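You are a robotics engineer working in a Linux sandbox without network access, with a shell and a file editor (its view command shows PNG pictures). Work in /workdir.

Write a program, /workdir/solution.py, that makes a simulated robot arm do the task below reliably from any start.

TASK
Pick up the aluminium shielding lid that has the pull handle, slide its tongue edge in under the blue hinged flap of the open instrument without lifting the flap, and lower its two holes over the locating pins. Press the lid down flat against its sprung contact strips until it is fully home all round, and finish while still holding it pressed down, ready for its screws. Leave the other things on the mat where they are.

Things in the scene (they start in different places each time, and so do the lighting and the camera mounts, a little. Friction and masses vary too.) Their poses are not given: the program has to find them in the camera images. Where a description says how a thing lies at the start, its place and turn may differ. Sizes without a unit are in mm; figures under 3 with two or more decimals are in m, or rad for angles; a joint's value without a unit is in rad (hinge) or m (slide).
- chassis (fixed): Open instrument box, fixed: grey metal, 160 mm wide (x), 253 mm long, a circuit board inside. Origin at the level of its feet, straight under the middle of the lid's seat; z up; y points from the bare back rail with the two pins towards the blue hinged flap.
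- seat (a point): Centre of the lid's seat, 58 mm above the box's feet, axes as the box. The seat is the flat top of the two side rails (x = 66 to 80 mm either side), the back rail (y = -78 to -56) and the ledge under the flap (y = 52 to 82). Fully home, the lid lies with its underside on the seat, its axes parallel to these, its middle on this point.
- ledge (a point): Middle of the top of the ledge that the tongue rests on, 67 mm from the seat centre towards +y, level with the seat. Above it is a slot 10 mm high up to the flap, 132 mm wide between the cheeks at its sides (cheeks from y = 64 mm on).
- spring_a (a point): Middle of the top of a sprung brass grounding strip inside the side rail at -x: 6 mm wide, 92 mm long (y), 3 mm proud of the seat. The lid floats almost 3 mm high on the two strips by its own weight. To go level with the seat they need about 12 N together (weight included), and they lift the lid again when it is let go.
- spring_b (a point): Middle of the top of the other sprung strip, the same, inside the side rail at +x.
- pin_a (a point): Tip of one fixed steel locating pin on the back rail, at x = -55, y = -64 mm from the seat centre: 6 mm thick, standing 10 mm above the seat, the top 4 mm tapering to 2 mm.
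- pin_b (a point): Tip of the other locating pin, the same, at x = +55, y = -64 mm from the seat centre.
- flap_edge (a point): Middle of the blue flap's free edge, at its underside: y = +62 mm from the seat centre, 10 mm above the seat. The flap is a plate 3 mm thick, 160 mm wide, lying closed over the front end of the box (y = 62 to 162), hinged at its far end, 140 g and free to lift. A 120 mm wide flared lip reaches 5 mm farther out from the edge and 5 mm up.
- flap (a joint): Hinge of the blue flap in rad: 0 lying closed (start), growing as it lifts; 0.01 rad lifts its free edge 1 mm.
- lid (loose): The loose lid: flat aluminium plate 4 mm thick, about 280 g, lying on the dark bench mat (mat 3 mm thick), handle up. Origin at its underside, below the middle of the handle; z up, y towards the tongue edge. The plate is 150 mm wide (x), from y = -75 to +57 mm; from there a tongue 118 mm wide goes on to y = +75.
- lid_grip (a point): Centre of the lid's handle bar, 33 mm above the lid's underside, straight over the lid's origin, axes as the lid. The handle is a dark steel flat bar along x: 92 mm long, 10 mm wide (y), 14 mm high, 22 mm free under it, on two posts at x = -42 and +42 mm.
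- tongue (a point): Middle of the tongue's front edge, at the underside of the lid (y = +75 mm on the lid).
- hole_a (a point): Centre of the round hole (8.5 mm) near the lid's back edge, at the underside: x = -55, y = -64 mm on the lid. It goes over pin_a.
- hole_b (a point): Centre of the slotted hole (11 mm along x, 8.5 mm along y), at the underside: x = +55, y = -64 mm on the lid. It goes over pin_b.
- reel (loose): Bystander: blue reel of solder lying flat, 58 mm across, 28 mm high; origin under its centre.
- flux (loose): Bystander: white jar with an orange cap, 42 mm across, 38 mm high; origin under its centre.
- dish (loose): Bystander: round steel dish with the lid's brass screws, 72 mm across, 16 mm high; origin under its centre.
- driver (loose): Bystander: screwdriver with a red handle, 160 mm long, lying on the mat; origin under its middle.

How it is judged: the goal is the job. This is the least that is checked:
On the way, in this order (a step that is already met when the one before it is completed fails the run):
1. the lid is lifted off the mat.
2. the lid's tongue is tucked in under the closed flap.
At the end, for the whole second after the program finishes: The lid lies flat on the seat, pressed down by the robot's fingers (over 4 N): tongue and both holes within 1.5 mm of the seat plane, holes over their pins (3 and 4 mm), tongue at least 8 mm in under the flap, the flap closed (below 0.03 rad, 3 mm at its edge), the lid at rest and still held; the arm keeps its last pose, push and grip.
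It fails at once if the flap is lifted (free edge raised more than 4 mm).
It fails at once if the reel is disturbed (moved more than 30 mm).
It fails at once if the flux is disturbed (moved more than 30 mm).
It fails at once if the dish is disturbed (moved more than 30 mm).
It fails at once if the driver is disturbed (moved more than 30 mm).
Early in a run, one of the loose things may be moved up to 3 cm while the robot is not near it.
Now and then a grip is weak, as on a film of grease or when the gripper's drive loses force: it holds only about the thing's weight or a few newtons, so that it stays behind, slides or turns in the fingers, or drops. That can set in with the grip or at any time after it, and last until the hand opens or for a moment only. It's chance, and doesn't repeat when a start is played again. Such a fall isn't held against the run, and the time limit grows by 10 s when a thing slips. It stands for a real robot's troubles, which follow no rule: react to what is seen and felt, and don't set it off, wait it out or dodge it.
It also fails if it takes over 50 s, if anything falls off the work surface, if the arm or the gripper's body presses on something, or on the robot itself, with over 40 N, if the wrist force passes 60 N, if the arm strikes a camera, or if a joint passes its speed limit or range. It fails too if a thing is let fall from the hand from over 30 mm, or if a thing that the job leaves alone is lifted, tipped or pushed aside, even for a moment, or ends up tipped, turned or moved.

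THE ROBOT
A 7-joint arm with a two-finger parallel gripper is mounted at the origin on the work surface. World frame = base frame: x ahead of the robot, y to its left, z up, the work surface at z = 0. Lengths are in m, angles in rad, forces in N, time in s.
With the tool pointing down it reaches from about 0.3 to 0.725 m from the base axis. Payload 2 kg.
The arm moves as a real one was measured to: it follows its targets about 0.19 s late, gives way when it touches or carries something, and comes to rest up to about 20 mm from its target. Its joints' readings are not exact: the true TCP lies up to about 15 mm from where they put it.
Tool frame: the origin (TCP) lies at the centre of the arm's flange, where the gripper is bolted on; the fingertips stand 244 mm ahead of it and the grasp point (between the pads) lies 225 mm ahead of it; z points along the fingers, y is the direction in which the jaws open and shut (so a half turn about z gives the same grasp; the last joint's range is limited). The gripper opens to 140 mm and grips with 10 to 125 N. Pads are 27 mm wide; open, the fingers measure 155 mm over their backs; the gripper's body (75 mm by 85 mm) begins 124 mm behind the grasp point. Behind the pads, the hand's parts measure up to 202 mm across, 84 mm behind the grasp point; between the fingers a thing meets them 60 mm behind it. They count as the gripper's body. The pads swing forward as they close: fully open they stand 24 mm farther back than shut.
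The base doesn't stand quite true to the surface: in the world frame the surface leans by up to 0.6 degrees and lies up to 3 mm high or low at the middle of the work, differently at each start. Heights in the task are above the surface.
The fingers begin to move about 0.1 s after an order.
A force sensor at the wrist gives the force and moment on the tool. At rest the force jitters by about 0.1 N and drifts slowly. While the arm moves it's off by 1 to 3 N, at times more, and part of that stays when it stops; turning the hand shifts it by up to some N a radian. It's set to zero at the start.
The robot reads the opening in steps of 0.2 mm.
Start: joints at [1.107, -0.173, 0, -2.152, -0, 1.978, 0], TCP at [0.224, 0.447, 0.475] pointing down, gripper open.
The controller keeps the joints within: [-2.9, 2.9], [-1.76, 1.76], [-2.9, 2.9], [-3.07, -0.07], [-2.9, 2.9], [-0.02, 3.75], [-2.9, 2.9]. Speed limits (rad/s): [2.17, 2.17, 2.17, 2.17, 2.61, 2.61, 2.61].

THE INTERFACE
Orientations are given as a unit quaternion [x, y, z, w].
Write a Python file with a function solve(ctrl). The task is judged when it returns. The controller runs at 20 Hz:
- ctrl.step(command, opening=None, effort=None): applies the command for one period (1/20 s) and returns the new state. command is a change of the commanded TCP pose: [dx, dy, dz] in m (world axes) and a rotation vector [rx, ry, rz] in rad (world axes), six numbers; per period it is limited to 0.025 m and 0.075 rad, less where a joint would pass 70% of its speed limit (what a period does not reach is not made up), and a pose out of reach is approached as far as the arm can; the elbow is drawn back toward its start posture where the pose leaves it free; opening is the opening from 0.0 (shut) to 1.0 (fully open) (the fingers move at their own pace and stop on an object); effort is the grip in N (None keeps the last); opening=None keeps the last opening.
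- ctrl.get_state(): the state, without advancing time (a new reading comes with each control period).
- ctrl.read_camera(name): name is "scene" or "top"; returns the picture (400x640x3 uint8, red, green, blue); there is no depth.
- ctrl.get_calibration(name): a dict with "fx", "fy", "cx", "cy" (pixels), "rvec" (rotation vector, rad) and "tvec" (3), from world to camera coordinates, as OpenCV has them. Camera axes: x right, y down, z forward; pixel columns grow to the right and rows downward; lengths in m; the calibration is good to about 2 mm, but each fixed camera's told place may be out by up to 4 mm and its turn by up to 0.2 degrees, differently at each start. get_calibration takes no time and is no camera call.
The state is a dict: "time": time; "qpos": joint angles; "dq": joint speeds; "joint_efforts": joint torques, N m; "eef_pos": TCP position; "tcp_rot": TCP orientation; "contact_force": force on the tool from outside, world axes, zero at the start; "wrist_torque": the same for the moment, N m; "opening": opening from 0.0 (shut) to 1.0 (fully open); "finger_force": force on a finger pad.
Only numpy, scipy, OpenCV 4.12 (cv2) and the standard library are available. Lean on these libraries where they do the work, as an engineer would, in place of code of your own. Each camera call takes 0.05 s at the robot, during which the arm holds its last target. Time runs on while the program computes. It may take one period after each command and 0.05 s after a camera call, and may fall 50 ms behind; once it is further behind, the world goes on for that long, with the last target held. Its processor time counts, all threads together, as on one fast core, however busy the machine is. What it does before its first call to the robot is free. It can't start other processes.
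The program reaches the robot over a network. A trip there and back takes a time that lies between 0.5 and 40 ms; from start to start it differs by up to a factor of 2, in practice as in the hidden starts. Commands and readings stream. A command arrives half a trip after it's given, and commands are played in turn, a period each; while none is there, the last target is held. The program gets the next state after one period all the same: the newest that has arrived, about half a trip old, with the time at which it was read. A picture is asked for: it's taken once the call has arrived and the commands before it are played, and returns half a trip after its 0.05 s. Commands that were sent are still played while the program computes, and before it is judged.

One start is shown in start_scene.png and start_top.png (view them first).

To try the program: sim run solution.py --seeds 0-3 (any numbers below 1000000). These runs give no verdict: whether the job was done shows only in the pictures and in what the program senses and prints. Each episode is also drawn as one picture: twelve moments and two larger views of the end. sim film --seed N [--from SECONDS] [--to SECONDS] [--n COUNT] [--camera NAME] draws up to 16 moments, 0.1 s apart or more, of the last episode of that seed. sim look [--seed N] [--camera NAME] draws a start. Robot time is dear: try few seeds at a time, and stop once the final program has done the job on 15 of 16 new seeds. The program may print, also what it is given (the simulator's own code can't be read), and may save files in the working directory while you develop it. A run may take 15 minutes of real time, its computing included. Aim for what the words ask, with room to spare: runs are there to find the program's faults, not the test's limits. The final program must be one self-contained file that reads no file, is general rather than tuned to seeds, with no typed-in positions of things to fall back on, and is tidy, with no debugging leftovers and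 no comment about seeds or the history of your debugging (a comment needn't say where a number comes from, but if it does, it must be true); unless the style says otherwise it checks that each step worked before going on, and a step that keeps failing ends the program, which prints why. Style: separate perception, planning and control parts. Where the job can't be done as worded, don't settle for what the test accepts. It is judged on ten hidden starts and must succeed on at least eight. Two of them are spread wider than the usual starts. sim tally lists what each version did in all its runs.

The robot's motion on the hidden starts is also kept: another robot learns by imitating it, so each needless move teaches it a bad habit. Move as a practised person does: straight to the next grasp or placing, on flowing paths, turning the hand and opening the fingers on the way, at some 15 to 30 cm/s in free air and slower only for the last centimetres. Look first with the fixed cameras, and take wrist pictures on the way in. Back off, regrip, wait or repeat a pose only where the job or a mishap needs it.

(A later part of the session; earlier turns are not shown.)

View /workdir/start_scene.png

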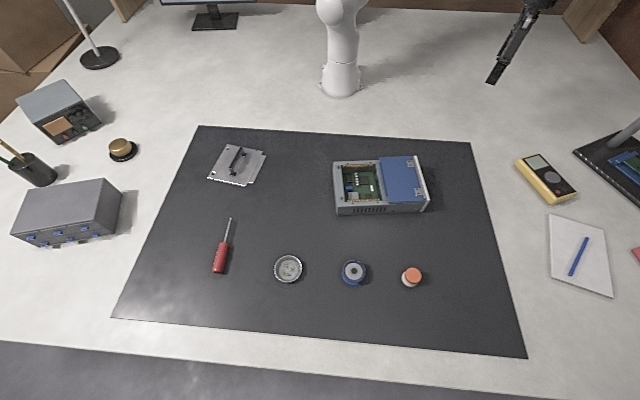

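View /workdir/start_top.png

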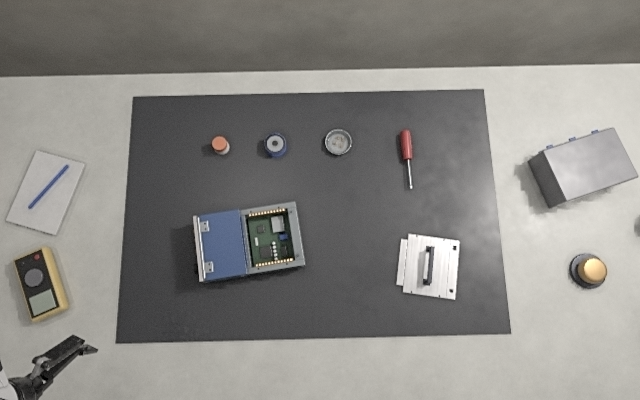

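```bash
cd /workdir && wc -l solution.py && sed -n 1,420p solution.py
```

```bash
cd /workdir && sed -n '421,$p' solution.py
```

```text
1059 solution.py
"""Fit the shielding lid into the open instrument and hold it pressed home.

Perception fits the known outlines of the box and the lid to both fixed cameras.
Planning lays smooth paths for the hand or the lid's tongue relative to those things.
Control closes a loop round the soft arm, on position in free air and on force in contact.
Poses are 4x4 matrices; small changes of pose are [dx, dy, dz, rx, ry, rz] in world axes.
"""
import cv2
import numpy as np
from scipy.interpolate import BSpline
from scipy.ndimage import uniform_filter1d
from scipy.spatial.transform import Rotation

cv2.setNumThreads(1)
MM = 1e-3
PERIOD = 0.05


class GiveUp(Exception):
    """The job cannot go on."""


class Mishap(Exception):
    """A step went wrong in a way that calls for letting go and taking the lid afresh."""


# ---------------------------------------------------------------- geometry

def pose(position=(0, 0, 0), rotvec=(0, 0, 0)):
    T = np.eye(4)
    T[:3, :3] = cv2.Rodrigues(np.array(rotvec, float))[0]
    T[:3, 3] = position
    return T


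def inv(T):
    return np.linalg.inv(T)


def apply(T, points):
    return np.asarray(points) @ T[:3, :3].T + T[:3, 3]


def nudge(T, change):
    out = pose(T[:3, 3] + change[:3], change[3:])
    out[:3, :3] = out[:3, :3] @ T[:3, :3]
    return out


def difference(A, B):
    """The change that nudges B into A."""
    return np.r_[A[:3, 3] - B[:3, 3], Rotation.from_matrix(A[:3, :3] @ B[:3, :3].T).as_rotvec()]


def to_coords(T):
    """[x, y, z, yaw, pitch (about x), roll (about y)] of a pose."""
    return np.r_[T[:3, 3], Rotation.from_matrix(T[:3, :3]).as_euler("ZXY")]


def from_coords(c):
    return pose(c[:3], Rotation.from_euler("ZXY", c[3:]).as_rotvec())


def yaw_of(T):
    return np.arctan2(T[1, 0], T[0, 0])


def wrap(angle):
    return (angle + np.pi) % (2 * np.pi) - np.pi


def grid(*axes):
    return np.stack(np.meshgrid(*axes), -1).reshape(-1, len(axes))


# ---------------------------------------------------------------- the things and the robot

MAT = pose((0, 0, 3 * MM))
SEAT_HEIGHT = (3 + 58) * MM
ON_PIN_TIPS = pose((0, 0, 6 * MM))  # about where a loose lid lies on the box, in the seat's frame
LID_OUTLINE = np.array([(-75, -75), (75, -75), (75, 57), (59, 57), (59, 75), (-59, 75), (-59, 57), (-75, 57)])
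TONGUE = pose((0, 75 * MM, 0))
HOLES = np.array([(-55, -64, 0), (55, -64, 0)]) * MM
GRIP = pose((0, 0, 23 * MM))  # the grasp point with the fingertips on the plate
LID_WEIGHT = 2.75
SCREW_HOLES = [(x, y) for x in (-71, 71) for y in (-35, 35)]

# The hand frame sits between the pads, with z up the fingers.
HAND_IN_TCP = pose((0, 0, 0.225), (np.pi, 0, 0))
LINKS = [(0, 0.333, 0), (0, 0, -1), (0, 0.316, 1), (0.0825, 0, 1), (-0.0825, 0.384, -1), (0, 0, 1), (0.088, 0.107, 1)]
# True minus read joint angles, calibrated against the cameras.
JOINT_BIAS = np.array([0.0039, 0.0011, 0.0072, -0.0216, 0.0038, 0.0109, -0.0024])


def under_flap(seat, points):
    """Which world points lie beneath the flap or its lip, give or take a little."""
    x, y, z = apply(inv(seat), points).T / MM
    return (abs(x) < 82) & (y > 54) & (y < 165) & (z < 11)


def link_frames(q):
    """Poses of the seven links (modified Denavit-Hartenberg); the last is the TCP."""
    T, frames = np.eye(4), []
    for (a, d, twist), angle in zip(LINKS, q):
        ca, sa, c, s = 1 - abs(twist), twist, np.cos(angle), np.sin(angle)
        T = T @ np.array([[c, -s, 0, a], [s * ca, c * ca, -sa, -sa * d], [s * sa, c * sa, ca, ca * d], [0, 0, 0, 1]])
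        frames.append(T)
    return frames


def jacobian(frames, point):
    axes, origins = np.array(frames)[:, :3, 2], np.array(frames)[:, :3, 3]
    return np.vstack([np.cross(axes, point - origins).T, axes.T])


def arm_spheres(frames):
    """Rows [x, y, z, radius] that roughly fill the forearm and the hand."""
    elbow, wrist, tcp = frames[3][:3, 3], frames[4][:3, 3], frames[6]
    sideways = -frames[5][:3, 2]
    rows = [[*(wrist + shift * sideways), 0.052] for shift in (-0.01, 0.03, 0.07)]
    rows += [[*(wrist + u * (elbow - wrist) + max(0.08 - 0.16 * u, 0) * sideways), 0.055] for u in np.linspace(0.15, 1, 8)]
    hand = [(0, 0, z, 0.052) for z in (-0.18, -0.14, -0.1, -0.06, -0.02)]
    hand += [(0, 0, z, 0.042) for z in (0.02, 0.06)] + [(0.045, -0.045, -0.03, 0.04)]
    hand += [(0, side * y, z, 0.024) for side in (-1, 1)
             for y, z in ((0.05, 0.09), (0.045, 0.12), (0.015, 0.11), (0.03, 0.15), (0.015, 0.18), (0.01, 0.21))]
    return np.array(rows + [[*apply(tcp, h[:3]), h[3]] for h in hand])


# ---------------------------------------------------------------- perception

GREY, BLUE = 0, 1


class Camera:
    def __init__(self, name, calibration):
        c = calibration
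        self.name = name
        self.K = np.array([[c["fx"], 0, c["cx"]], [0, c["fy"], c["cy"]], [0, 0, 1]])
        self.from_world = pose(np.ravel(c["tvec"]), np.ravel(c["rvec"]))

    @property
    def eye(self):
        return inv(self.from_world)[:3, 3]

    def project(self, points):
        p = apply(self.from_world, points) @ self.K.T
        return p[..., :2] / p[..., 2:]

    def jacobian(self, points, centre):
        """Pixel motion of points for a change of pose about centre."""
        p, R = apply(self.from_world, points), self.from_world[:3, :3]
        shift = (R[:2] - (p[:, :2] / p[:, 2:])[:, :, None] * R[2]) * (np.diag(self.K)[:2] / p[:, 2:])[:, :, None]
        return np.concatenate([shift, np.cross((points - centre)[:, None], shift)], 2)

    def rectify(self, image, plane, window, step):
        """The picture as seen square-on to a pose's xy plane; window is (x0, y0, x1, y1)."""
        x0, y0, x1, y1 = window
        H = self.K @ (self.from_world @ plane)[:3, [0, 1, 3]] @ np.array([[step, 0, x0], [0, step, y0], [0, 0, 1]])
        size = round((x1 - x0) / step) + 1, round((y1 - y0) / step) + 1
        return cv2.warpPerspective(image, H, size, flags=cv2.INTER_LINEAR | cv2.WARP_INVERSE_MAP,
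                                   borderMode=cv2.BORDER_REPLICATE)


class View:
    """One picture, filtered for edges and dark spots, and what the arm and the flap hide in it."""

    def __init__(self, camera, rgb, spheres, seat=None):
        self.camera, self.spheres, self.seat = camera, spheres, seat
        red, green, blue = cv2.split(rgb.astype(np.float32))
        self.grey = cv2.GaussianBlur(0.3 * red + 0.55 * green + 0.15 * blue, (0, 0), 0.6)
        self.channels = [self.grey, cv2.GaussianBlur(blue - red, (0, 0), 0.6)]
        around = cv2.GaussianBlur(self.grey, (0, 0), 2.0)
        self.spots = (around - self.grey) / (around + 15)

    def sees(self, points):
        eye = self.camera.eye
        rays = (points - eye) / np.linalg.norm(points - eye, axis=1, keepdims=True)
        centres = self.spheres[:, :3] - eye
        miss = (centres ** 2).sum(1) - (rays @ centres.T) ** 2
        seen = (miss > self.spheres[:, 3] ** 2).all(1)
        return seen if self.seat is None else seen & ~under_flap(self.seat, points)


def sample(image, pixels):
    pixels = pixels.astype(np.float32)
    return cv2.remap(image, pixels, None, cv2.INTER_CUBIC, borderMode=cv2.BORDER_REPLICATE)


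class Shape:
    """Straight edges and dark spots of a thing (in mm), and their fit to pictures.

    An edge is (start, end, z, height of the wall below it, channel), with the face on its left.
    A spot is (x, y, z, weight).
    """

    def __init__(self, edges, spots):
        rows = []
        for start, end, z, wall, channel in edges:
            run = np.subtract(end, start)
            length = np.linalg.norm(run)
            for s in np.linspace(3, length - 3, max(2, round(length / 6))):
                rows.append([*(start + s * run / length), z, *(run / length), 0, wall, channel])
        rows, spots = np.array(rows), np.array(spots, float)
        self.points, self.along, self.wall, self.channel = rows[:, :3] * MM, rows[:, 3:6], rows[:, 6] * MM, rows[:, 7]
        self.spots, self.spot_weight = spots[:, :3] * MM, spots[:, 3]

    def _edges(self, T, view):
        """World points, pixels, outward pixel normals and weights of the edge samples."""
        rays = apply(inv(T), view.camera.eye) - self.points
        wall_seen = np.maximum((rays * np.cross(self.along, [0, 0, 1])).sum(1) / rays[:, 2], 0)
        # A thin wall that faces the camera blurs into its edge, so aim at its middle.
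        drop = (wall_seen > 0) * (self.wall < 10 * MM) * self.wall / 2
        local = self.points - np.outer(drop, [0, 0, 1])
        world = apply(T, local)
        pixels = view.camera.project(world)
        tangent = view.camera.project(apply(T, local + self.along * MM)) - pixels
        tangent /= np.linalg.norm(tangent, axis=1, keepdims=True)
        return world, pixels, tangent[:, ::-1] * [-1, 1], view.sees(world) / (1 + 2.5 * wall_seen)

    def _profiles(self, view, pixels):
        out = np.empty(pixels.shape[:2], np.float32)
        for channel in np.unique(self.channel):
            rows = self.channel == channel
            out[rows] = sample(view.channels[int(channel)], pixels[rows])
        return out

    def _contrast(self, step):
        return np.where(self.channel[:, None] == GREY, abs(step), step)

    def _measure_edges(self, T, view, reach):
        world, pixels, normal, weight = self._edges(T, view)
        offsets = np.arange(-reach - 0.5, reach + 0.51, 0.25)
        profile = self._profiles(view, pixels[:, None] + offsets[:, None] * normal[:, None])
        contrast, offsets = self._contrast(profile[:, :-4] - profile[:, 4:]), offsets[2:-2]
        before, here, after = contrast[:, :-2], contrast[:, 1:-1], contrast[:, 2:]
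        peaks = here * (here >= before) * (here >= after) * (here > 4)
        best = np.arange(len(peaks)), np.argmax(peaks * np.exp(-0.5 * (offsets[1:-1] / reach) ** 2), 1)
        bend = np.minimum(before + after - 2 * here, -1e-6)[best]
        residual = offsets[1:-1][best[1]] + np.clip(0.125 * (before - after)[best] / bend, -0.25, 0.25)
        J = np.einsum("ni,nij->nj", normal, view.camera.jacobian(world, T[:3, 3]))
        return J, residual, weight / 0.6, np.minimum(peaks[best] / 14, 1)

    def _measure_spots(self, T, view, reach):
        world = apply(T, self.spots)
        axis = np.arange(-reach - 1, reach + 1.01, 0.25)
        offsets = grid(axis, axis)
        dark = sample(view.spots, view.camera.project(world)[:, None] + offsets)
        best = np.argmax(dark * np.exp(-0.5 * (offsets ** 2).sum(1) / reach ** 2), 1)
        depth = dark[np.arange(len(dark)), best]
        mass = np.maximum(dark - 0.6 * depth[:, None], 0) * (np.linalg.norm(offsets - offsets[best, None], axis=2) < 2.2)
        residual = mass @ offsets / (mass.sum(1, keepdims=True) + 1e-9)
        J = view.camera.jacobian(world, T[:3, 3]).reshape(-1, 6)
        weight, found = self.spot_weight * view.sees(world) / 0.3, np.clip((depth - 0.02) / 0.06, 0, 1)
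        return J, residual.ravel(), np.repeat(weight, 2), np.repeat(found, 2)

    def refine(self, T, views, spread, reaches=(2.5, 1.5, 1.5)):
        """Robust least squares from T, held to it by spread; also the share of features that match."""
        guess, prior = T, np.diag(1 / np.square(spread))
        for reach in reaches:
            parts = [measure(T, view, reach) for view in views for measure in (self._measure_edges, self._measure_spots)]
            J, residual, weight, found = map(np.concatenate, zip(*parts))
            change = np.zeros(6)
            for scale in (reach, reach / 2, reach / 2.5):
                w = (weight * found / (1 + ((residual - J @ change) / scale) ** 2)) ** 2
                change = np.linalg.solve(J.T * w @ J + prior, J.T * w @ residual + prior @ difference(guess, T))
            T = nudge(T, change)
        matched = found * np.exp(-((residual - J @ change) / 0.8) ** 2)
        return T, weight @ matched / (weight.sum() + 10)

    def shift_to_match(self, T, views, span):
        """T shifted by up to span along each world axis to where the pictures match best."""
        shifts = grid(*[np.linspace(-s, s, 2 * round(s / (2 * MM)) + 1) for s in span])
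        total = np.zeros(len(shifts))
        for view in views:
            moved = view.camera.project(T[:3, 3] + shifts) - view.camera.project(T[:3, 3])
            half = int(abs(moved).max()) + 2
            axis = np.arange(-half, half + 1.0)
            offsets = grid(axis, axis)
            _, pixels, normal, weight = self._edges(T, view)
            inside, outside = (self._profiles(view, (pixels + side * normal)[:, None] + offsets) for side in (-0.6, 0.6))
            score = weight @ np.tanh(self._contrast(inside - outside) / 20)
            spots = apply(T, self.spots)
            dark = sample(view.spots, view.camera.project(spots)[:, None] + offsets)
            score += 10 * (self.spot_weight ** 2 * view.sees(spots)) @ np.tanh(dark / 0.2)
            total += sample(score.reshape(len(axis), -1).astype(np.float32), (moved + half)[None])[0]
        return pose(shifts[np.argmax(total)]) @ T


LID = Shape([(a, b, 4, 4, GREY) for a, b in zip(LID_OUTLINE, np.roll(LID_OUTLINE, -1, 0))],
            [(x, -64, 3, 1.0) for x in (-55, 55)] + [(x, y, 4, 0.5) for x, y in SCREW_HOLES])
BOX = Shape([((-80, -78), (80, -78), 0, 58, GREY), ((80, -78), (80, 52), 0, 58, GREY),
             ((-80, 52), (-80, -78), 0, 58, GREY), ((58, -56), (-58, -56), 0, 58, GREY),
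             ((80, 64), (80, 155), 13, 3, BLUE), ((-80, 155), (-80, 64), 13, 3, BLUE)],
            [(x, -64, 4, 0.5) for x in (-55, 55)] + [(x, y, 0, 0.8) for x, y in SCREW_HOLES])

WORKSPACE = (0.15, -0.65, 0.9, 0.65)
BY_THE_BOX = (-0.22, -0.22, 0.22, 0.2)
# How far a fit may stray from its guess, by how the thing lies.
LEVEL = [0.02, 0.02, 1e-5, 1e-5, 1e-5, 0.1]
HELD = [0.005, 0.005, 0.005, 0.02, 0.02, 0.02]
ON_BOX = [0.01, 0.01, 0.003, 0.05, 0.05, 0.1]
ANYHOW = [0.02, 0.02, 0.02, 0.3, 0.3, 0.3]
FAIR_MATCH, GOOD_MATCH, SURE_MATCH = 0.42, 0.52, 0.62  # shares of the visible features
TEMPLATE_STEP = 4 * MM


def band_pass(image):
    return cv2.GaussianBlur(image, (0, 0), 0.8) - cv2.GaussianBlur(image, (0, 0), 3)


def lid_template(yaw):
    """The lid from above: bright plate, dark handle and holes."""
    half, fine = 29, 4
    image = np.zeros(((2 * half + 1) * fine,) * 2, np.uint8)
    turn = pose(rotvec=(0, 0, yaw))[:2, :2]
    patches = [(LID_OUTLINE, 255), (np.array([(-48, -7), (48, -7), (48, 7), (-48, 7)]), 80)]
    patches += [(hole[:2] / MM + np.array([(-4, -4), (4, -4), (4, 4), (-4, 4)]), 0) for hole in HOLES]
    for corners, shade in patches:
        pixels = (corners @ turn.T * MM / TEMPLATE_STEP + half + 0.5) * fine - 0.5
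        cv2.fillPoly(image, [np.round(pixels * 16).astype(np.int32)], shade, shift=4)
    return band_pass(cv2.resize(image, None, fx=1 / fine, fy=1 / fine, interpolation=cv2.INTER_AREA).astype(np.float32))


LID_TEMPLATES = [(yaw, lid_template(yaw)) for yaw in np.linspace(-np.pi, np.pi, 60, endpoint=False)]


def lid_candidates(view, plane, window):
    """(score, pose) of the likeliest ways for the lid to lie on a plane, within a window of it."""
    flat = view.camera.rectify(view.grey, plane @ pose((0, 0, 4 * MM)), window, TEMPLATE_STEP)
    flat = band_pass(np.log(flat + 20))
    found = []
    for yaw, template in LID_TEMPLATES:
        _, score, _, corner = cv2.minMaxLoc(cv2.matchTemplate(flat, template, cv2.TM_CCOEFF_NORMED))
        found.append((score, *(window[:2] + (np.array(corner) + len(template) // 2) * TEMPLATE_STEP), yaw))
    distinct = []
    for candidate in sorted(found, reverse=True):
        if len(distinct) < 3 and all(abs(wrap(candidate[3] - other[3])) > 0.3 for other in distinct):
            distinct.append(candidate)
    return [(score, plane @ pose((x, y, 0), (0, 0, yaw))) for score, x, y, yaw in distinct]


def leaning_planes(seat):
    """Planes for a lid that leans on the box's back or sides, or dips into its opening."""
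    planes = [pose((0, -78 * MM, 0), (tilt, 0, 0)) for tilt in np.radians([20, 29, 37, 45, 52, 59])]
    planes += [pose((side * 80 * MM, -40 * MM, 0), (0, side * tilt, 0)) for side in (-1, 1) for tilt in np.radians([25, 42])]
    planes += [pose(rotvec=tilt) for tilt in ((-0.3, 0, 0), (0, 0.3, 0), (0, -0.3, 0))]
    return [seat @ plane for plane in planes]


def seat_candidates(view):
    """Poses of the seat beside the largest blue patches, taken for the flap."""
    step = 2 * MM
    flat = view.camera.rectify(view.channels[BLUE], pose((0, 0, SEAT_HEIGHT + 13 * MM)), WORKSPACE, step)
    for threshold in (30, 16, 8):
        mask = cv2.morphologyEx((flat > threshold).astype(np.uint8), cv2.MORPH_OPEN, np.ones((9, 9), np.uint8))
        for contour in cv2.findContours(mask, cv2.RETR_EXTERNAL, cv2.CHAIN_APPROX_SIMPLE)[0]:
            centre, (width, length), degrees = cv2.minAreaRect(contour)
            if 0.010 < width * length * step ** 2 < 0.026:
                yaw = np.radians(degrees) + (np.pi / 2 if width < length else 0)
                for turn in (yaw, yaw + np.pi):
                    flap = pose((*(WORKSPACE[:2] + np.array(centre) * step), SEAT_HEIGHT), (0, 0, turn))
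                    yield flap @ pose((0, -110 * MM, 0))


def best_fit(shape, guesses, views, span, spread, **options):
    """(pose, match) of the guess that fits the pictures best."""
    fits = [shape.refine(shape.shift_to_match(T, views, span), views, spread, **options) for T in guesses]
    return max(fits, key=lambda fit: fit[1], default=(None, 0.0))


class Eyes:
    """Both cameras, brought to agree on the box so that the lid is measured against it."""

    def __init__(self, ctrl, arm):
        self.ctrl, self.arm = ctrl, arm
        self.cameras = {name: Camera(name, ctrl.get_calibration(name)) for name in ("top", "scene")}
        self.seat = None
        self.empty_box = {}  # each camera's first view

    def look(self, names=("top", "scene")):
        pictures = [self.ctrl.read_camera(name) for name in names]
        self.arm.refresh()
        spheres = arm_spheres(self.arm.frames)
        return [View(self.cameras[name], rgb, spheres, self.seat) for name, rgb in zip(names, pictures)]

    def find_seat(self, views):
        for view in views:
            rough, match = best_fit(BOX, seat_candidates(view), [view], (0.01, 0.01, 0), LEVEL)
            if match > GOOD_MATCH:
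                break
        else:
            raise GiveUp("the instrument box is not to be seen")
        fits = [best_fit(BOX, [rough], [view], (0.022, 0.014, 0), LEVEL) for view in views]
        if min(match for _, match in fits) < FAIR_MATCH / 2:
            raise GiveUp("the two cameras do not agree on the instrument box")
        by_top, by_scene = (T for T, _ in fits)
        self.seat = nudge(by_top, 0.35 * difference(by_scene, by_top))
        for view, seen in zip(views, (by_top, by_scene)):
            view.camera.from_world = view.camera.from_world @ seen @ inv(self.seat)
            self.empty_box[view.camera.name] = view
        return self.seat

    def find_lid(self, views):
        """The lid lying anywhere on the mat."""
        for view in views:
            guesses = [T for _, T in lid_candidates(view, MAT, WORKSPACE)]
            lid, match = best_fit(LID, guesses, [view], (0.006, 0.006, 0), LEVEL)
            if match > GOOD_MATCH:
                return lid
        raise GiveUp("the lid is not to be seen")

    def recheck_lid(self, lid):
        """Where the lid on the mat is now, by the one camera that sees past the coming hand."""
        views = self.look(["scene"])
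        guesses = [lid @ pose(rotvec=(0, 0, turn)) for turn in (0, -0.15, 0.15)]
        seen, match = best_fit(LID, guesses[:1], views, (0.036, 0.036, 0), LEVEL)
        if match < GOOD_MATCH:
            seen, match = best_fit(LID, guesses, views, (0.036, 0.036, 0), LEVEL)
        return seen if match > FAIR_MATCH else lid
```

```text
    def _is_empty_box(self, lid, views):
        """Whether a supposed lid is only the box's rim, which has much the same outline."""
        if np.linalg.norm(lid[:2, 3] - self.seat[:2, 3]) > 0.12:
            return False
        axis = np.linspace(-55, 55, 13) * MM
        points = apply(lid, grid(axis, axis, [4 * MM]))
        for view in views:
            pixels = view.camera.project(points[view.sees(points)])[None]
            if pixels.shape[1] > 50:
                now, before = (sample(v.grey, pixels)[0] for v in (view, self.empty_box[view.camera.name]))
                if np.corrcoef(now, before)[0, 1] > 0.6:
                    return True
        return False

    def _likeliest(self, view, planes, window, count):
        found = sorted((c for plane in planes for c in lid_candidates(view, plane, window)), key=lambda c: -c[0])
        return [T for _, T in found if not self._is_empty_box(T, [view])][:count]

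    def _best_lid(self, fits, views, least_match):
        fits = [fit for fit in fits if fit[1] > least_match and not self._is_empty_box(fit[0], views)]
        return max(fits, key=lambda fit: fit[1], default=(None, 0.0))[0]

    def find_level_lid(self):
        """A lid that lies level on the mat or on the box, or None. The arm may stand over it."""
        views = self.look()
        places = (MAT, WORKSPACE, LEVEL), (self.seat @ ON_PIN_TIPS, BY_THE_BOX, ON_BOX)
        fits = [best_fit(LID, [T], views, (0.01, 0.01, 0), spread, reaches=(3, 2.5, 1.5, 1.5))
                for plane, window, spread in places for T in self._likeliest(views[1], [plane], window, 3)]
        return self._best_lid(fits, views, SURE_MATCH)

    def find_leaning_lid(self):
        """A lid that lies or leans anyhow, or None. Both cameras need a clear view."""
        views = self.look()
        planes = [self.seat @ ON_PIN_TIPS] + leaning_planes(self.seat)
        guesses = [T for view in views
                   for T in self._likeliest(view, [MAT], WORKSPACE, 2) + self._likeliest(view, planes, BY_THE_BOX, 5)]
        fits = [best_fit(LID, [T], views, (0.02, 0.02, 0.024), ANYHOW, reaches=(4, 4, 3, 2.5, 1.5, 1.5)) for T in guesses]
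        return self._best_lid(fits, views, GOOD_MATCH)

    def measure_held_lid(self, in_hand, span):
        """The lid's pose in the world, looked for near where the hand should have it, or None."""
        views = self.look()
        lid, match = best_fit(LID, [self.arm.hand @ in_hand], views, span, HELD)
        return lid if match > FAIR_MATCH else None


# ---------------------------------------------------------------- planning

CRUISE, FEELING_SPEED, TURN_RATE = 0.28, 0.023, 1.15
EASY_WRIST = 2.65  # turned farther than this, the wrist needs the elbow to swing out and help
TILT = -0.15  # tongue down, so that the back of the lid clears the pins
HOME = 75 * MM  # the tongue's y when the lid is home
HOVER = np.array([0, 36 * MM, 21 * MM, 0, TILT, 0])
# Where to aim the holes at each try at the pins, in case the cameras are a little out.
AIMS = np.array([(0, 0), (0, 0), (2.5, 0), (-2.5, 0), (0, 2.5), (0, -2.5)]) * MM


class Path:
    """A timed spline over pose coordinates, from rest to rest, smoothed so as not to set the arm swinging.

    The last `feel` metres are taken slowly, for a contact that may come early.
    The turn rate may be given for each control point.
    """

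    def __init__(self, control_points, speed=CRUISE, acceleration=0.5, turn_rate=TURN_RATE, smoothing=0.4, feel=0.0):
        degree = min(3, len(control_points) - 1)
        knots = np.r_[[0] * degree, np.linspace(0, 1, len(control_points) - degree + 1), [1] * degree]
        table = np.column_stack([control_points, np.broadcast_to(turn_rate, len(control_points))])
        table = BSpline(knots, table, degree)(np.linspace(0, 1, 400))
        coords, turn_rate = table[:, :6], table[1:, 6]
        steps = np.diff(coords, axis=0)
        shift, turn = np.linalg.norm(steps[:, :3], axis=1), np.linalg.norm(steps[:, 3:], axis=1)
        length = np.maximum(shift, turn * speed / turn_rate) + 1e-9
        done = np.cumsum(length) - length / 2
        braking = acceleration * np.maximum(length.sum() - done - feel, 0) + (FEELING_SPEED ** 2 if feel else 0)
        pace = np.minimum(speed, np.sqrt(np.minimum(2 * acceleration * done, braking)))
        times = smoothing / 2 + np.r_[0, np.cumsum(length / pace)]
        self.duration = times[-1] + smoothing / 2
        self.times = np.arange(0, self.duration + 0.01, 0.01)
        timed = np.column_stack([np.interp(self.times, times, column) for column in coords.T])
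        self.coords = uniform_filter1d(timed, round(smoothing / 0.02) * 2 + 1, axis=0, mode="nearest")

    def at(self, t):
        return from_coords([np.interp(t, self.times, column) for column in self.coords.T])


def bearing(T):
    return np.arctan2(T[1, 3], T[0, 3])


def wrist_angle(hand):
    """The last joint's angle for a nearly upright hand, with the elbow up."""
    return wrap(bearing(hand) - yaw_of(hand))


def wrist_excess(hand):
    angle = wrist_angle(hand)
    return angle - np.clip(angle, -EASY_WRIST, EASY_WRIST)


def hand_turn(hand, wrist_now, goal):
    """How far the hand yaws on its way to goal, going the way round that the wrist allows."""
    return bearing(goal) - bearing(hand) - (wrist_angle(goal) - wrist_now)


def choose_grip(hand, wrist_now, lid, seat):
    """Of the two ways round to hold the handle, the one with the least turning and an easy wrist at the seat."""
    def cost(turn):
        at_lid, at_seat = lid @ turn, seat @ turn
        turning = 0.5 * abs(hand_turn(hand, wrist_now, at_lid)) + abs(hand_turn(at_lid, wrist_angle(at_lid), at_seat))
        return turning + 5 * abs(wrist_excess(at_lid)) + 100 * (abs(wrist_angle(at_seat)) > EASY_WRIST - 0.15)
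    return min((pose(), pose(rotvec=(0, 0, np.pi))), key=cost)


def start_coords(anchor, tool, hand, wrist_now):
    """The tool's coordinates in the anchor's frame, its yaw unwound so that going to zero suits the wrist."""
    start = to_coords(inv(anchor) @ hand @ tool)
    turn = hand_turn(hand, wrist_now, anchor @ inv(tool))
    start[3] = wrap(start[3] + turn) - turn
    return start


def raised(coords, z):
    return np.r_[coords[:2], z, coords[3:]]


def astride_handle(coords):
    """Whether open fingers at these grip coordinates can go straight down either side of the handle."""
    return np.all(abs(coords[[0, 1, 3, 4, 5]]) < [0.015, 0.01, 0.2, 0.2, 0.2])


def reach_path(start, depth, late_turn):
    """From anywhere down to the handle, arriving along the fingers; coordinates are the grip's.

    The last late_turn radians of yaw are left for the way down and taken slowly, for the elbow to follow.
    """
    end = raised(np.zeros(6), min(start[2], 0) - depth)
    if astride_handle(start):
        return Path([start, raised(end, 0.6 * start[2]), raised(end, 0.3 * start[2]), end], feel=2 * depth)
    height = np.clip(max(0.06 + 0.5 * np.linalg.norm(start[:2]), 0.8 * start[2]), 0.07, 0.18)
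    way_down = [np.array([0, 0, up * height, turn * late_turn, 0, 0]) for up, turn in ((1, 1), (0.55, 0.7), (0.25, 0))]
    way_in = [start, raised((start + way_down[0]) / 2, max(height, (start[2] + height) / 2))]
    if start[2] < 0.06:
        way_in[1:1] = [raised(start, 0.07)] * 2
    turn_rates = [TURN_RATE] * (len(way_in) + 1) + [0.25 if abs(late_turn) > 0.1 else TURN_RATE] * 3
    return Path(way_in + way_down + [end], turn_rate=turn_rates, feel=2 * depth)


def carry_path(start):
    """The lid's middle from where it lies, up over the pins, to the hover; coordinates are the seat's."""
    end = to_coords(from_coords(HOVER) @ inv(TONGUE))
    height = max(0.055, start[2] + 0.03) + 0.06 * np.linalg.norm(start[4:])
    points = [start, raised(start, (start[2] + height) / 2)]
    beside_box = start[2] < 0 and np.linalg.norm(start[:2]) < 0.23
    shares = (0, 0, 0.35, 0.9) if beside_box else (0, 0.35, 0.9)
    points += [raised(start + share * (end - start), height) for share in shares]
    points[-1][3:] = end[3:]
    return Path(points + [end])


def tongue_at(x, y, z, pitch=TILT):
    return np.array([x, y, z, 0, pitch, 0])


def tuck_path(start):
    """The tongue down onto the ledge, short of the lip, and on in under the flap."""
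    points = [tongue_at(0, y * MM, z * MM) for y, z in ((44, 12), (52, 5), (59, 2), (67, 1))]
    return Path([start, *points, tongue_at(0, HOME + MM, MM)], speed=0.05, acceleration=0.2, smoothing=0.3)


def raise_back_path(start):
    """The lid's back up off the pins, then the tongue square in its slot, by way of its mouth if far out."""
    tilted = np.r_[start[:4], TILT, 0]
    points = [start, tilted, tilted]
    if abs(start[0]) > 7 * MM or abs(start[3]) > 0.07:
        points += [tongue_at(0, 57 * MM, start[2])] * 2
    return Path(points + [tongue_at(0, HOME, start[2])], speed=0.04, acceleration=0.2, turn_rate=0.2, smoothing=0.3)


def lower_path(start, aim):
    """The lid swung down about its tongue, with its holes lined up before they reach the pins."""
    points = [tongue_at(aim[0], HOME + aim[1], start[2], share * TILT) for share in (0.9, 0.75, 0.5, 0)]
    return Path([start, *points], speed=0.03, acceleration=0.15, turn_rate=0.13, smoothing=0.3)


def set_down_path(hand, drop):
    start = to_coords(hand)
    return Path([start, raised(start, start[2] - drop - 12 * MM)], speed=0.15, feel=0.03)


def stand_aside_path(hand):
    """The hand up and round the base, away from the box, out of the cameras' way."""
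    start, swing = to_coords(hand), -0.42
    aside = np.r_[apply(pose(rotvec=(0, 0, swing)), start[:3])[:2], 0.22, start[3] + swing, 0, 0]
    return Path([start, raised(start, 0.2), aside])


# ---------------------------------------------------------------- control

# The arm's response, fitted to its recorded motion: it is a set of soft, damped springs with dry friction.
DELAY = 0.12
JOINT_STIFFNESS = np.array([36, 27, 45, 22, 31, 22, 9.0])
JOINT_DAMPING = np.array([5.9, 6.3, 5.4, 4.7, 2.3, 2.0, 0.8])
JOINT_FRICTION = np.array([0.8, 1.1, 0.8, 0.95, 0.85, 0.75, 0.55])
TCP_STIFFNESS = np.repeat([360, 16.0], 3)
TCP_DAMPING = np.repeat([35, 2.2], 3)
HAND_MASS = np.repeat([6.0, 0.02], 3)

CLOSING_RATE = 4.0  # 1/s; turns an error into a speed against which friction is offset
TRIM_RATE = 1.5  # 1/s; integral gain on the pose
SLIP_SPEED = 0.012  # rad/s at which a joint's friction is mostly offset
FORCE_RATE = 2.0 * MM  # m/s for each newton of force error
PUSH_RAMP = 35.0  # N/s
SLIDING_FRICTION = 0.2
BLEND_TIME = 0.5
GRIP_FORCE = 100


class Arm:
    """Servos the hand frame; left to itself the arm lags, sags and sticks by many millimetres."""

    def __init__(self, ctrl):
        self.ctrl = ctrl
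        self.opening = None
        self.payload = 0.0
        self.free_axes = []  # axes along which errors are left alone, so that contact can guide the hand
        self.push = None  # when set, the height yields to this downward force
        self.pushing = self.standing_trim = 0.0
        self.velocity = np.zeros(6)
        self.anchor, self.anchor_lag, self.anchor_time = None, np.zeros(6), 0.0
        self.refresh()
        self.command = self.target = self.hand
        self.trim = np.zeros(6)
        self.zero = np.zeros(6)
        self.recent = [self.wrench]

    def refresh(self, state=None):
        self.state = state = state or self.ctrl.get_state()
        self.time = state["time"]
        self.frames = link_frames(state["qpos"] + JOINT_BIAS)
        self.hand = self.frames[-1] @ HAND_IN_TCP
        force = np.array(state["contact_force"])
        moment = state["wrist_torque"] + np.cross(self.frames[-1][:3, 3] - self.hand[:3, 3], force)
        self.wrench = np.r_[force, moment]

    def tare(self):
        self.zero = np.mean(self.recent, 0)

    @property
    def load(self):
        """Force and moment (about the grasp point) from outside since the last tare."""
        return np.mean(self.recent[-2:], 0) - self.zero

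    @property
    def gap(self):
        return self.state["opening"] * 0.140

    @property
    def wrist(self):
        return self.state["qpos"][6]

    @property
    def error(self):
        return difference(self.target, self.hand)

    def _lead(self, velocity, acceleration, creep, force):
        """How far the command must stand from the hand to move it so and to exert force."""
        at_hand, at_tcp = (jacobian(self.frames, T[:3, 3]) for T in (self.hand, self.frames[-1]))
        to_joints = np.linalg.pinv(at_hand)
        stiffness = at_tcp.T * TCP_STIFFNESS @ at_tcp + np.diag(JOINT_STIFFNESS)
        damping = at_tcp.T * TCP_DAMPING @ at_tcp + np.diag(JOINT_DAMPING)
        torque = damping @ to_joints @ velocity + at_hand.T @ force
        torque += at_tcp.T @ (HAND_MASS * (at_tcp @ to_joints @ acceleration))
        torque += 0.85 * JOINT_FRICTION * np.tanh(to_joints @ (velocity + creep) / SLIP_SPEED)
        return at_hand @ np.linalg.solve(stiffness, torque)

    def lean(self, force):
        """From now on keep this downward force instead of a height."""
        if self.push is None:
            self.standing_trim, self.pushing = self.trim[2], 0.0
        self.push = force

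    def stand(self):
        """Go back to keeping a pose, starting from the present one."""
        if self.push is not None:
            self.trim[2] = self.standing_trim
        self.target, self.push, self.free_axes = self.hand, None, []

    def servo(self, motion=None):
        """One period along motion(dt), or at the last target."""
        motion = motion or (lambda dt, held=self.target: held)
        self.target, ahead, window = motion(0), motion(DELAY), 0.1
        into, onward = difference(ahead, motion(DELAY - window)), difference(motion(DELAY + window), ahead)
        self.velocity = (into + onward) / (2 * window)
        error = self.error
        error[self.free_axes] = 0
        rate = TRIM_RATE * error
        force = np.array([0, 0, self.payload, 0, 0, 0])
        if self.push is not None:
            felt_by_now = self.pushing - np.clip(self.push - self.pushing, 0, PUSH_RAMP * DELAY)
            error[2] = rate[2] = FORCE_RATE * np.clip(self.load[2] - felt_by_now, -8, 8)
            self.pushing += np.clip(self.push - self.pushing, -PUSH_RAMP * PERIOD, PUSH_RAMP * PERIOD)
            force[2] -= self.pushing
            force[:2] += SLIDING_FRICTION * self.pushing * np.tanh(error[:2] / (2 * MM))
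        self.trim += rate * PERIOD
        lead = self._lead(self.velocity, (onward - into) / window ** 2, CLOSING_RATE * error, force)
        to_tcp = inv(HAND_IN_TCP)
        step = difference(nudge(ahead, lead + self.trim) @ to_tcp, self.command @ to_tcp)
        step[:3] /= max(1, np.linalg.norm(step[:3]) / 0.024)
        step[3:] /= max(1, np.linalg.norm(step[3:]) / 0.072)
        self.command = nudge(self.command @ to_tcp, step) @ HAND_IN_TCP
        self.refresh(self.ctrl.step(step, opening=self.opening, effort=GRIP_FORCE))
        self.recent = self.recent[-2:] + [self.wrench]
        self.target = motion(PERIOD)

    def follow(self, path, anchor, tool):
        """Move tool (a pose in the hand) along a path in the anchor's frame, yielding after each period."""
        self.anchor, self.anchor_lag = anchor, np.zeros(6)
        t, to_hand = -DELAY, inv(tool)
        while t < path.duration - PERIOD:
            before = self.time
            self.servo(lambda dt: self._anchor_at(before + dt) @ path.at(t + dt) @ to_hand)
            yield
            t += np.clip(self.time - before, PERIOD / 2, 2.5 * PERIOD)

    def move_anchor(self, anchor):
        """Bend the path being followed smoothly over to a new anchor."""
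        self.anchor_lag = difference(self._anchor_at(self.time + DELAY), anchor)
        self.anchor, self.anchor_time = anchor, self.time + DELAY

    def _anchor_at(self, time):
        u = np.clip((time - self.anchor_time) / BLEND_TIME, 0, 1)
        return nudge(self.anchor, self.anchor_lag * (1 + np.cos(np.pi * u)) / 2)

    def halt(self):
        """Brake smoothly from whatever motion is under way."""
        start, velocity, braking = self.target, self.velocity, 0.15
        for t in np.arange(0, 3 * braking, PERIOD):
            if np.linalg.norm(self.velocity[:3]) < FEELING_SPEED:
                break
            self.servo(lambda dt: nudge(start, velocity * braking * (1 - np.exp(-(t + dt) / braking))))

    def hold(self, timeout, until=lambda: False):
        """Stay at the target until a condition is met; tells whether it was."""
        end = self.time + timeout
        while not until():
            if self.time >= end:
                return False
            self.servo()
        return True

    def settle(self, tolerance, timeout):
        weights = [1, 1, self.push is None, 0.07, 0.07, 0.07]
        self.hold(timeout, lambda: np.linalg.norm(self.error * weights) < tolerance)


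# ---------------------------------------------------------------- the job

WIDE, NARROW, SHUT = 0.55, 0.36, 0.0  # openings
TOUCH, SLIDE, SWING, PRESS = 3.0, 3.5, 8.0, 28.0  # downward forces
BUMP = 12.0  # a force that no intended light contact gives
GRASPS = 5


class Job:
    def __init__(self, ctrl):
        self.arm = Arm(ctrl)
        self.eyes = Eyes(ctrl, self.arm)
        self.seat = self.in_hand = None
        self.ledge_height = 0.0  # the height at which the cameras put the tongue when it rests on the ledge

    # What the joints, the fingers and the last look say about the held lid.

    def lid(self):
        """The lid's pose in the seat's frame."""
        return inv(self.seat) @ self.arm.hand @ self.in_hand

    def tongue(self):
        return to_coords(self.lid() @ TONGUE)

    def tongue_target(self):
        return to_coords(inv(self.seat) @ self.arm.target @ self.in_hand @ TONGUE)

    def on_pins(self, height=7.5 * MM):
        """Whether both holes are over their pins and down to this height; the pins' tips are at 10 mm."""
        holes = apply(self.lid(), HOLES) - HOLES
        return np.all(holes[:, 2] - self.ledge_height < height) and np.all(abs(holes[:, :2]) < 8 * MM)

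    def slant(self):
        return abs(self.tongue()[4:]).max()

    def pressure_moment(self):
        """The moment of the contacts about the middle of the lid."""
        load, hand = self.arm.load, self.arm.hand
        return load[3:] + np.cross(hand[:3, 3] - (hand @ self.in_hand)[:3, 3], load[:3])

    def bears_evenly(self, least_force, off_centre):
        force = self.arm.load[2]
        return force > least_force and abs(self.pressure_moment()[:2]).max() < off_centre * force

    def weak_grip(self):
        return self.arm.state["finger_force"] < GRIP_FORCE / 2

    def empty_handed(self):
        return self.arm.gap < 3 * MM

    def check_held(self):
        if self.empty_handed():
            raise Mishap("the lid slipped out of the fingers")

    def measure(self, span=(0.006, 0.006, 0.004)):
        """Update how the lid sits in the hand; tells whether it was seen."""
        lid = self.eyes.measure_held_lid(self.in_hand, span)
        if lid is not None:
            self.in_hand = inv(self.arm.hand) @ lid
        return lid is not None

    # The steps.

    def pick(self, lid, may_move):
        """Come down astride the handle until the fingertips touch the plate, and close."""
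        arm = self.arm
        turn = choose_grip(arm.target, arm.wrist, lid, self.seat)
        self.in_hand = inv(GRIP @ turn)
        # A steeply leaning lid would slide away if touched.
        leaning = lid[2, 2] < 0.97
        grip = GRIP @ pose((0, 0, 7 * MM if leaning else 0))
        start = start_coords(lid @ grip, turn, arm.target, arm.wrist)
        path = reach_path(start, 0 if leaning else 10 * MM, wrist_excess(lid @ turn))
        look_at = 0.13 if may_move else 0.0
        arm.opening = NARROW if astride_handle(start) else WIDE
        tared = False
        for _ in arm.follow(path, lid @ grip, turn):
            offset = apply(inv(lid @ GRIP), arm.hand[:3, 3])
            distance = np.linalg.norm(offset)
            if distance < look_at:
                seen, look_at = self.eyes.recheck_lid(lid), 0.0
                if np.linalg.norm(difference(seen, lid) * [1, 1, 1, 0, 0, 0.1]) > 5 * MM:
                    lid, look_at = seen, 0.6 * distance  # it may be moving still
                    arm.move_anchor(lid @ grip)
            if not tared and distance < 0.06:
                arm.tare()
                tared = True
            if offset[2] < 0.03:
                arm.opening = NARROW
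            if tared and offset[2] > 15 * MM and arm.load[2] > BUMP:
                raise Mishap("a finger came down on the handle")
            if tared and offset[2] < 15 * MM and arm.load[2] > TOUCH:
                break
        if not leaning:
            arm.target = pose((0, 0, -arm.error[2])) @ arm.target
            arm.lean(TOUCH)
        arm.settle(4 * MM, 1.2)
        arm.free_axes = [0, 1, 3, 4, 5]
        arm.opening = SHUT
        arm.hold(0.9, lambda: arm.gap < 12 * MM and not self.weak_grip())
        arm.hold(0.1)
        arm.stand()
        if self.empty_handed() or arm.gap > 14 * MM or self.weak_grip():
            raise Mishap("the fingers got no firm hold of the handle")
        arm.payload = LID_WEIGHT
        arm.zero[2] -= LID_WEIGHT
        # The jaws have centred the handle and squared it; along the handle the lid is where it was seen.
        seen = inv(arm.hand) @ lid
        self.in_hand[0, 3] = seen[0, 3]
        if leaning:
            self.in_hand[2, 3] = seen[2, 3]

    def carry(self):
        """Lift the lid and bring it, tongue down, in front of the flap."""
        arm = self.arm
        start = start_coords(self.seat, self.in_hand, arm.target, arm.wrist)
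        for _ in arm.follow(carry_path(start), self.seat, self.in_hand):
            self.check_held()
            # Half over the box there is nowhere to set the lid down, so a weak grip has to carry on.
            x, y = self.lid()[:2, 3]
            half_over_box = abs(x) < 0.19 and -0.19 < y < -0.045 and np.hypot(x - start[0], y - start[1]) > 0.012
            if self.weak_grip() and not half_over_box:
                raise Mishap("the grip went weak")
            if np.linalg.norm(arm.load[:3]) > 1.5 * BUMP:
                raise Mishap("the lid caught on something")
        expected = self.in_hand
        if not self.measure((0.02, 0.016, 0.02)):
            raise Mishap("the lid is not where the hand should have it")
        if self.in_hand[2, 3] < expected[2, 3] - 16 * MM:
            raise Mishap("the lid has slid down to the fingertips")

    def tuck(self):
        """Land the tongue on the ledge and slide it in under the flap."""
        arm = self.arm
        arm.tare()
        for _ in arm.follow(tuck_path(self.tongue_target()), self.seat, self.in_hand @ TONGUE):
            if self.tongue()[1] > 55 * MM or arm.load[2] > TOUCH:
                arm.lean(SLIDE)
            self.check_sliding()
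        self.check_tucked()

    def raise_back(self):
        """With the tongue already in, tilt the lid up for a new try at the pins."""
        if self.weak_grip():
            raise Mishap("the grip went weak")
        self.arm.free_axes = []
        self.arm.lean(SLIDE)
        for _ in self.arm.follow(raise_back_path(self.tongue_target()), self.seat, self.in_hand @ TONGUE):
            self.check_sliding()
        self.check_tucked()

    def check_sliding(self):
        self.check_held()
        if np.linalg.norm(self.arm.load[:2]) > BUMP:
            raise Mishap("the lid caught on the way in")

    def check_tucked(self):
        self.arm.hold(0.5, lambda: self.arm.load[2] > SLIDE / 2)
        # The tongue cannot sink into the ledge: if it seems to, the fingers have slid down the handle.
        sunk = -self.tongue()[2]
        if sunk > 4 * MM:
            self.in_hand = pose((0, 0, sunk)) @ self.in_hand
        self.measure()
        x, y, z, _, pitch, _ = self.tongue()
        if abs(x) > 8 * MM or abs(y - HOME) > 9 * MM or z > 8 * MM or pitch > TILT * 0.6:
            raise Mishap("the tongue is not properly in under the flap")
        self.ledge_height = z

    def lower(self, aim):
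        """Swing the back down over the pins; stop if it lands on them and levers the tongue up."""
        arm = self.arm
        for _ in arm.follow(lower_path(self.tongue_target(), aim), self.seat, self.in_hand @ TONGUE):
            self.check_held()
            tongue = self.tongue()
            if tongue[4] > -0.08:
                arm.lean(SWING)
            if tongue[4] > -0.055:
                arm.free_axes = [0, 1, 5]
            if tongue[2] - self.ledge_height > 5 * MM:
                arm.target = pose((0, 0, arm.error[2])) @ arm.hand
                break
            if tongue[4] > -0.01:
                break
        return arm.hold(0.4, self.on_pins)

    def press(self):
        """Press the lid home, giving way to any moment so that it bears all round; tells whether it is home."""
        arm = self.arm
        arm.free_axes = list(range(6))
        arm.lean(PRESS)
        end, steady = arm.time + 3.0, 0
        while steady < 4 and arm.time < end:
            moment = self.pressure_moment() * [1, 1, 0]
            arm.target = nudge(arm.target, np.r_[0, 0, 0, 0.03 * PERIOD * moment])
            arm.servo()
            self.check_held()
            steady = steady + 1 if self.bears_evenly(PRESS - 3, 30 * MM) else 0
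        # Touch and joints tell the height best; the look would show a lid that has turned in the fingers.
        home = self.bears_evenly(PRESS - 8, 40 * MM) and self.on_pins(4.5 * MM) and self.slant() < 0.03
        self.measure()
        if self.weak_grip():
            raise Mishap("the grip went weak")
        return home and self.slant() < 0.045

    def fit(self):
        """Take the held lid home from wherever it was picked up."""
        corners = np.c_[LID_OUTLINE * MM, np.zeros(len(LID_OUTLINE))]
        if not under_flap(pose(), apply(self.lid(), corners)).any():
            self.carry()
            self.tuck()
        else:
            self.measure()
            if self.on_pins() and self.press():
                return
            self.raise_back()
        for aim in AIMS:
            if self.lower(aim) and self.press():
                return
            print("The lid is not home; lifting its back for another try.")
            self.raise_back()
        raise GiveUp("the holes will not go down over the pins")

    # After a mishap.

    def set_down(self):
        """Lower a lid that is still in the fingers until it rests on something."""
        arm = self.arm
        x, y, z = self.lid()[:3, 3]
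        floor = 0.0 if abs(x) < 0.08 and y > -0.08 else -58 * MM
        for _ in arm.follow(set_down_path(arm.target, max(z - floor, 0)), pose(), pose()):
            if self.empty_handed():
                arm.halt()
                return
            near_floor = self.lid()[2, 3] - floor < 30 * MM
            if arm.load[2] > (LID_WEIGHT + TOUCH if near_floor else BUMP):
                break
        arm.stand()

    def recover(self):
        """Let go of the lid safely and find it again."""
        arm = self.arm
        resting = arm.push is not None and arm.load[2] > SLIDE / 2
        if arm.push is None and np.linalg.norm(arm.load[:3]) < BUMP:
            arm.halt()
        else:
            arm.stand()
        if arm.payload and not resting and not self.empty_handed():
            self.set_down()
        arm.payload = 0.0
        arm.opening = NARROW
        arm.hold(0.45)
        lid = self.eyes.find_level_lid()
        if lid is None:
            for _ in arm.follow(stand_aside_path(arm.target), pose(), pose()):
                pass
            lid = self.eyes.find_leaning_lid()
        if lid is None:
            raise GiveUp("the lid cannot be found lying handle up")
        return lid

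    def run(self):
        views = self.eyes.look()
        self.seat = self.eyes.find_seat(views)
        lid = self.eyes.find_lid(views)
        for attempt in range(GRASPS):
            if attempt:
                lid = self.recover()
            try:
                self.pick(lid, may_move=attempt == 0)
                self.fit()
                return
            except Mishap as mishap:
                print(f"Mishap at {self.arm.time:.1f} s: {mishap}.")
        raise GiveUp(f"{GRASPS} grasps in a row ended in a mishap")


def solve(ctrl):
    job = Job(ctrl)
    try:
        job.run()
        print(f"The lid is home, held down with {job.arm.load[2]:.0f} N.")
    except GiveUp as reason:
        print(f"Stopped: {reason}.")
```

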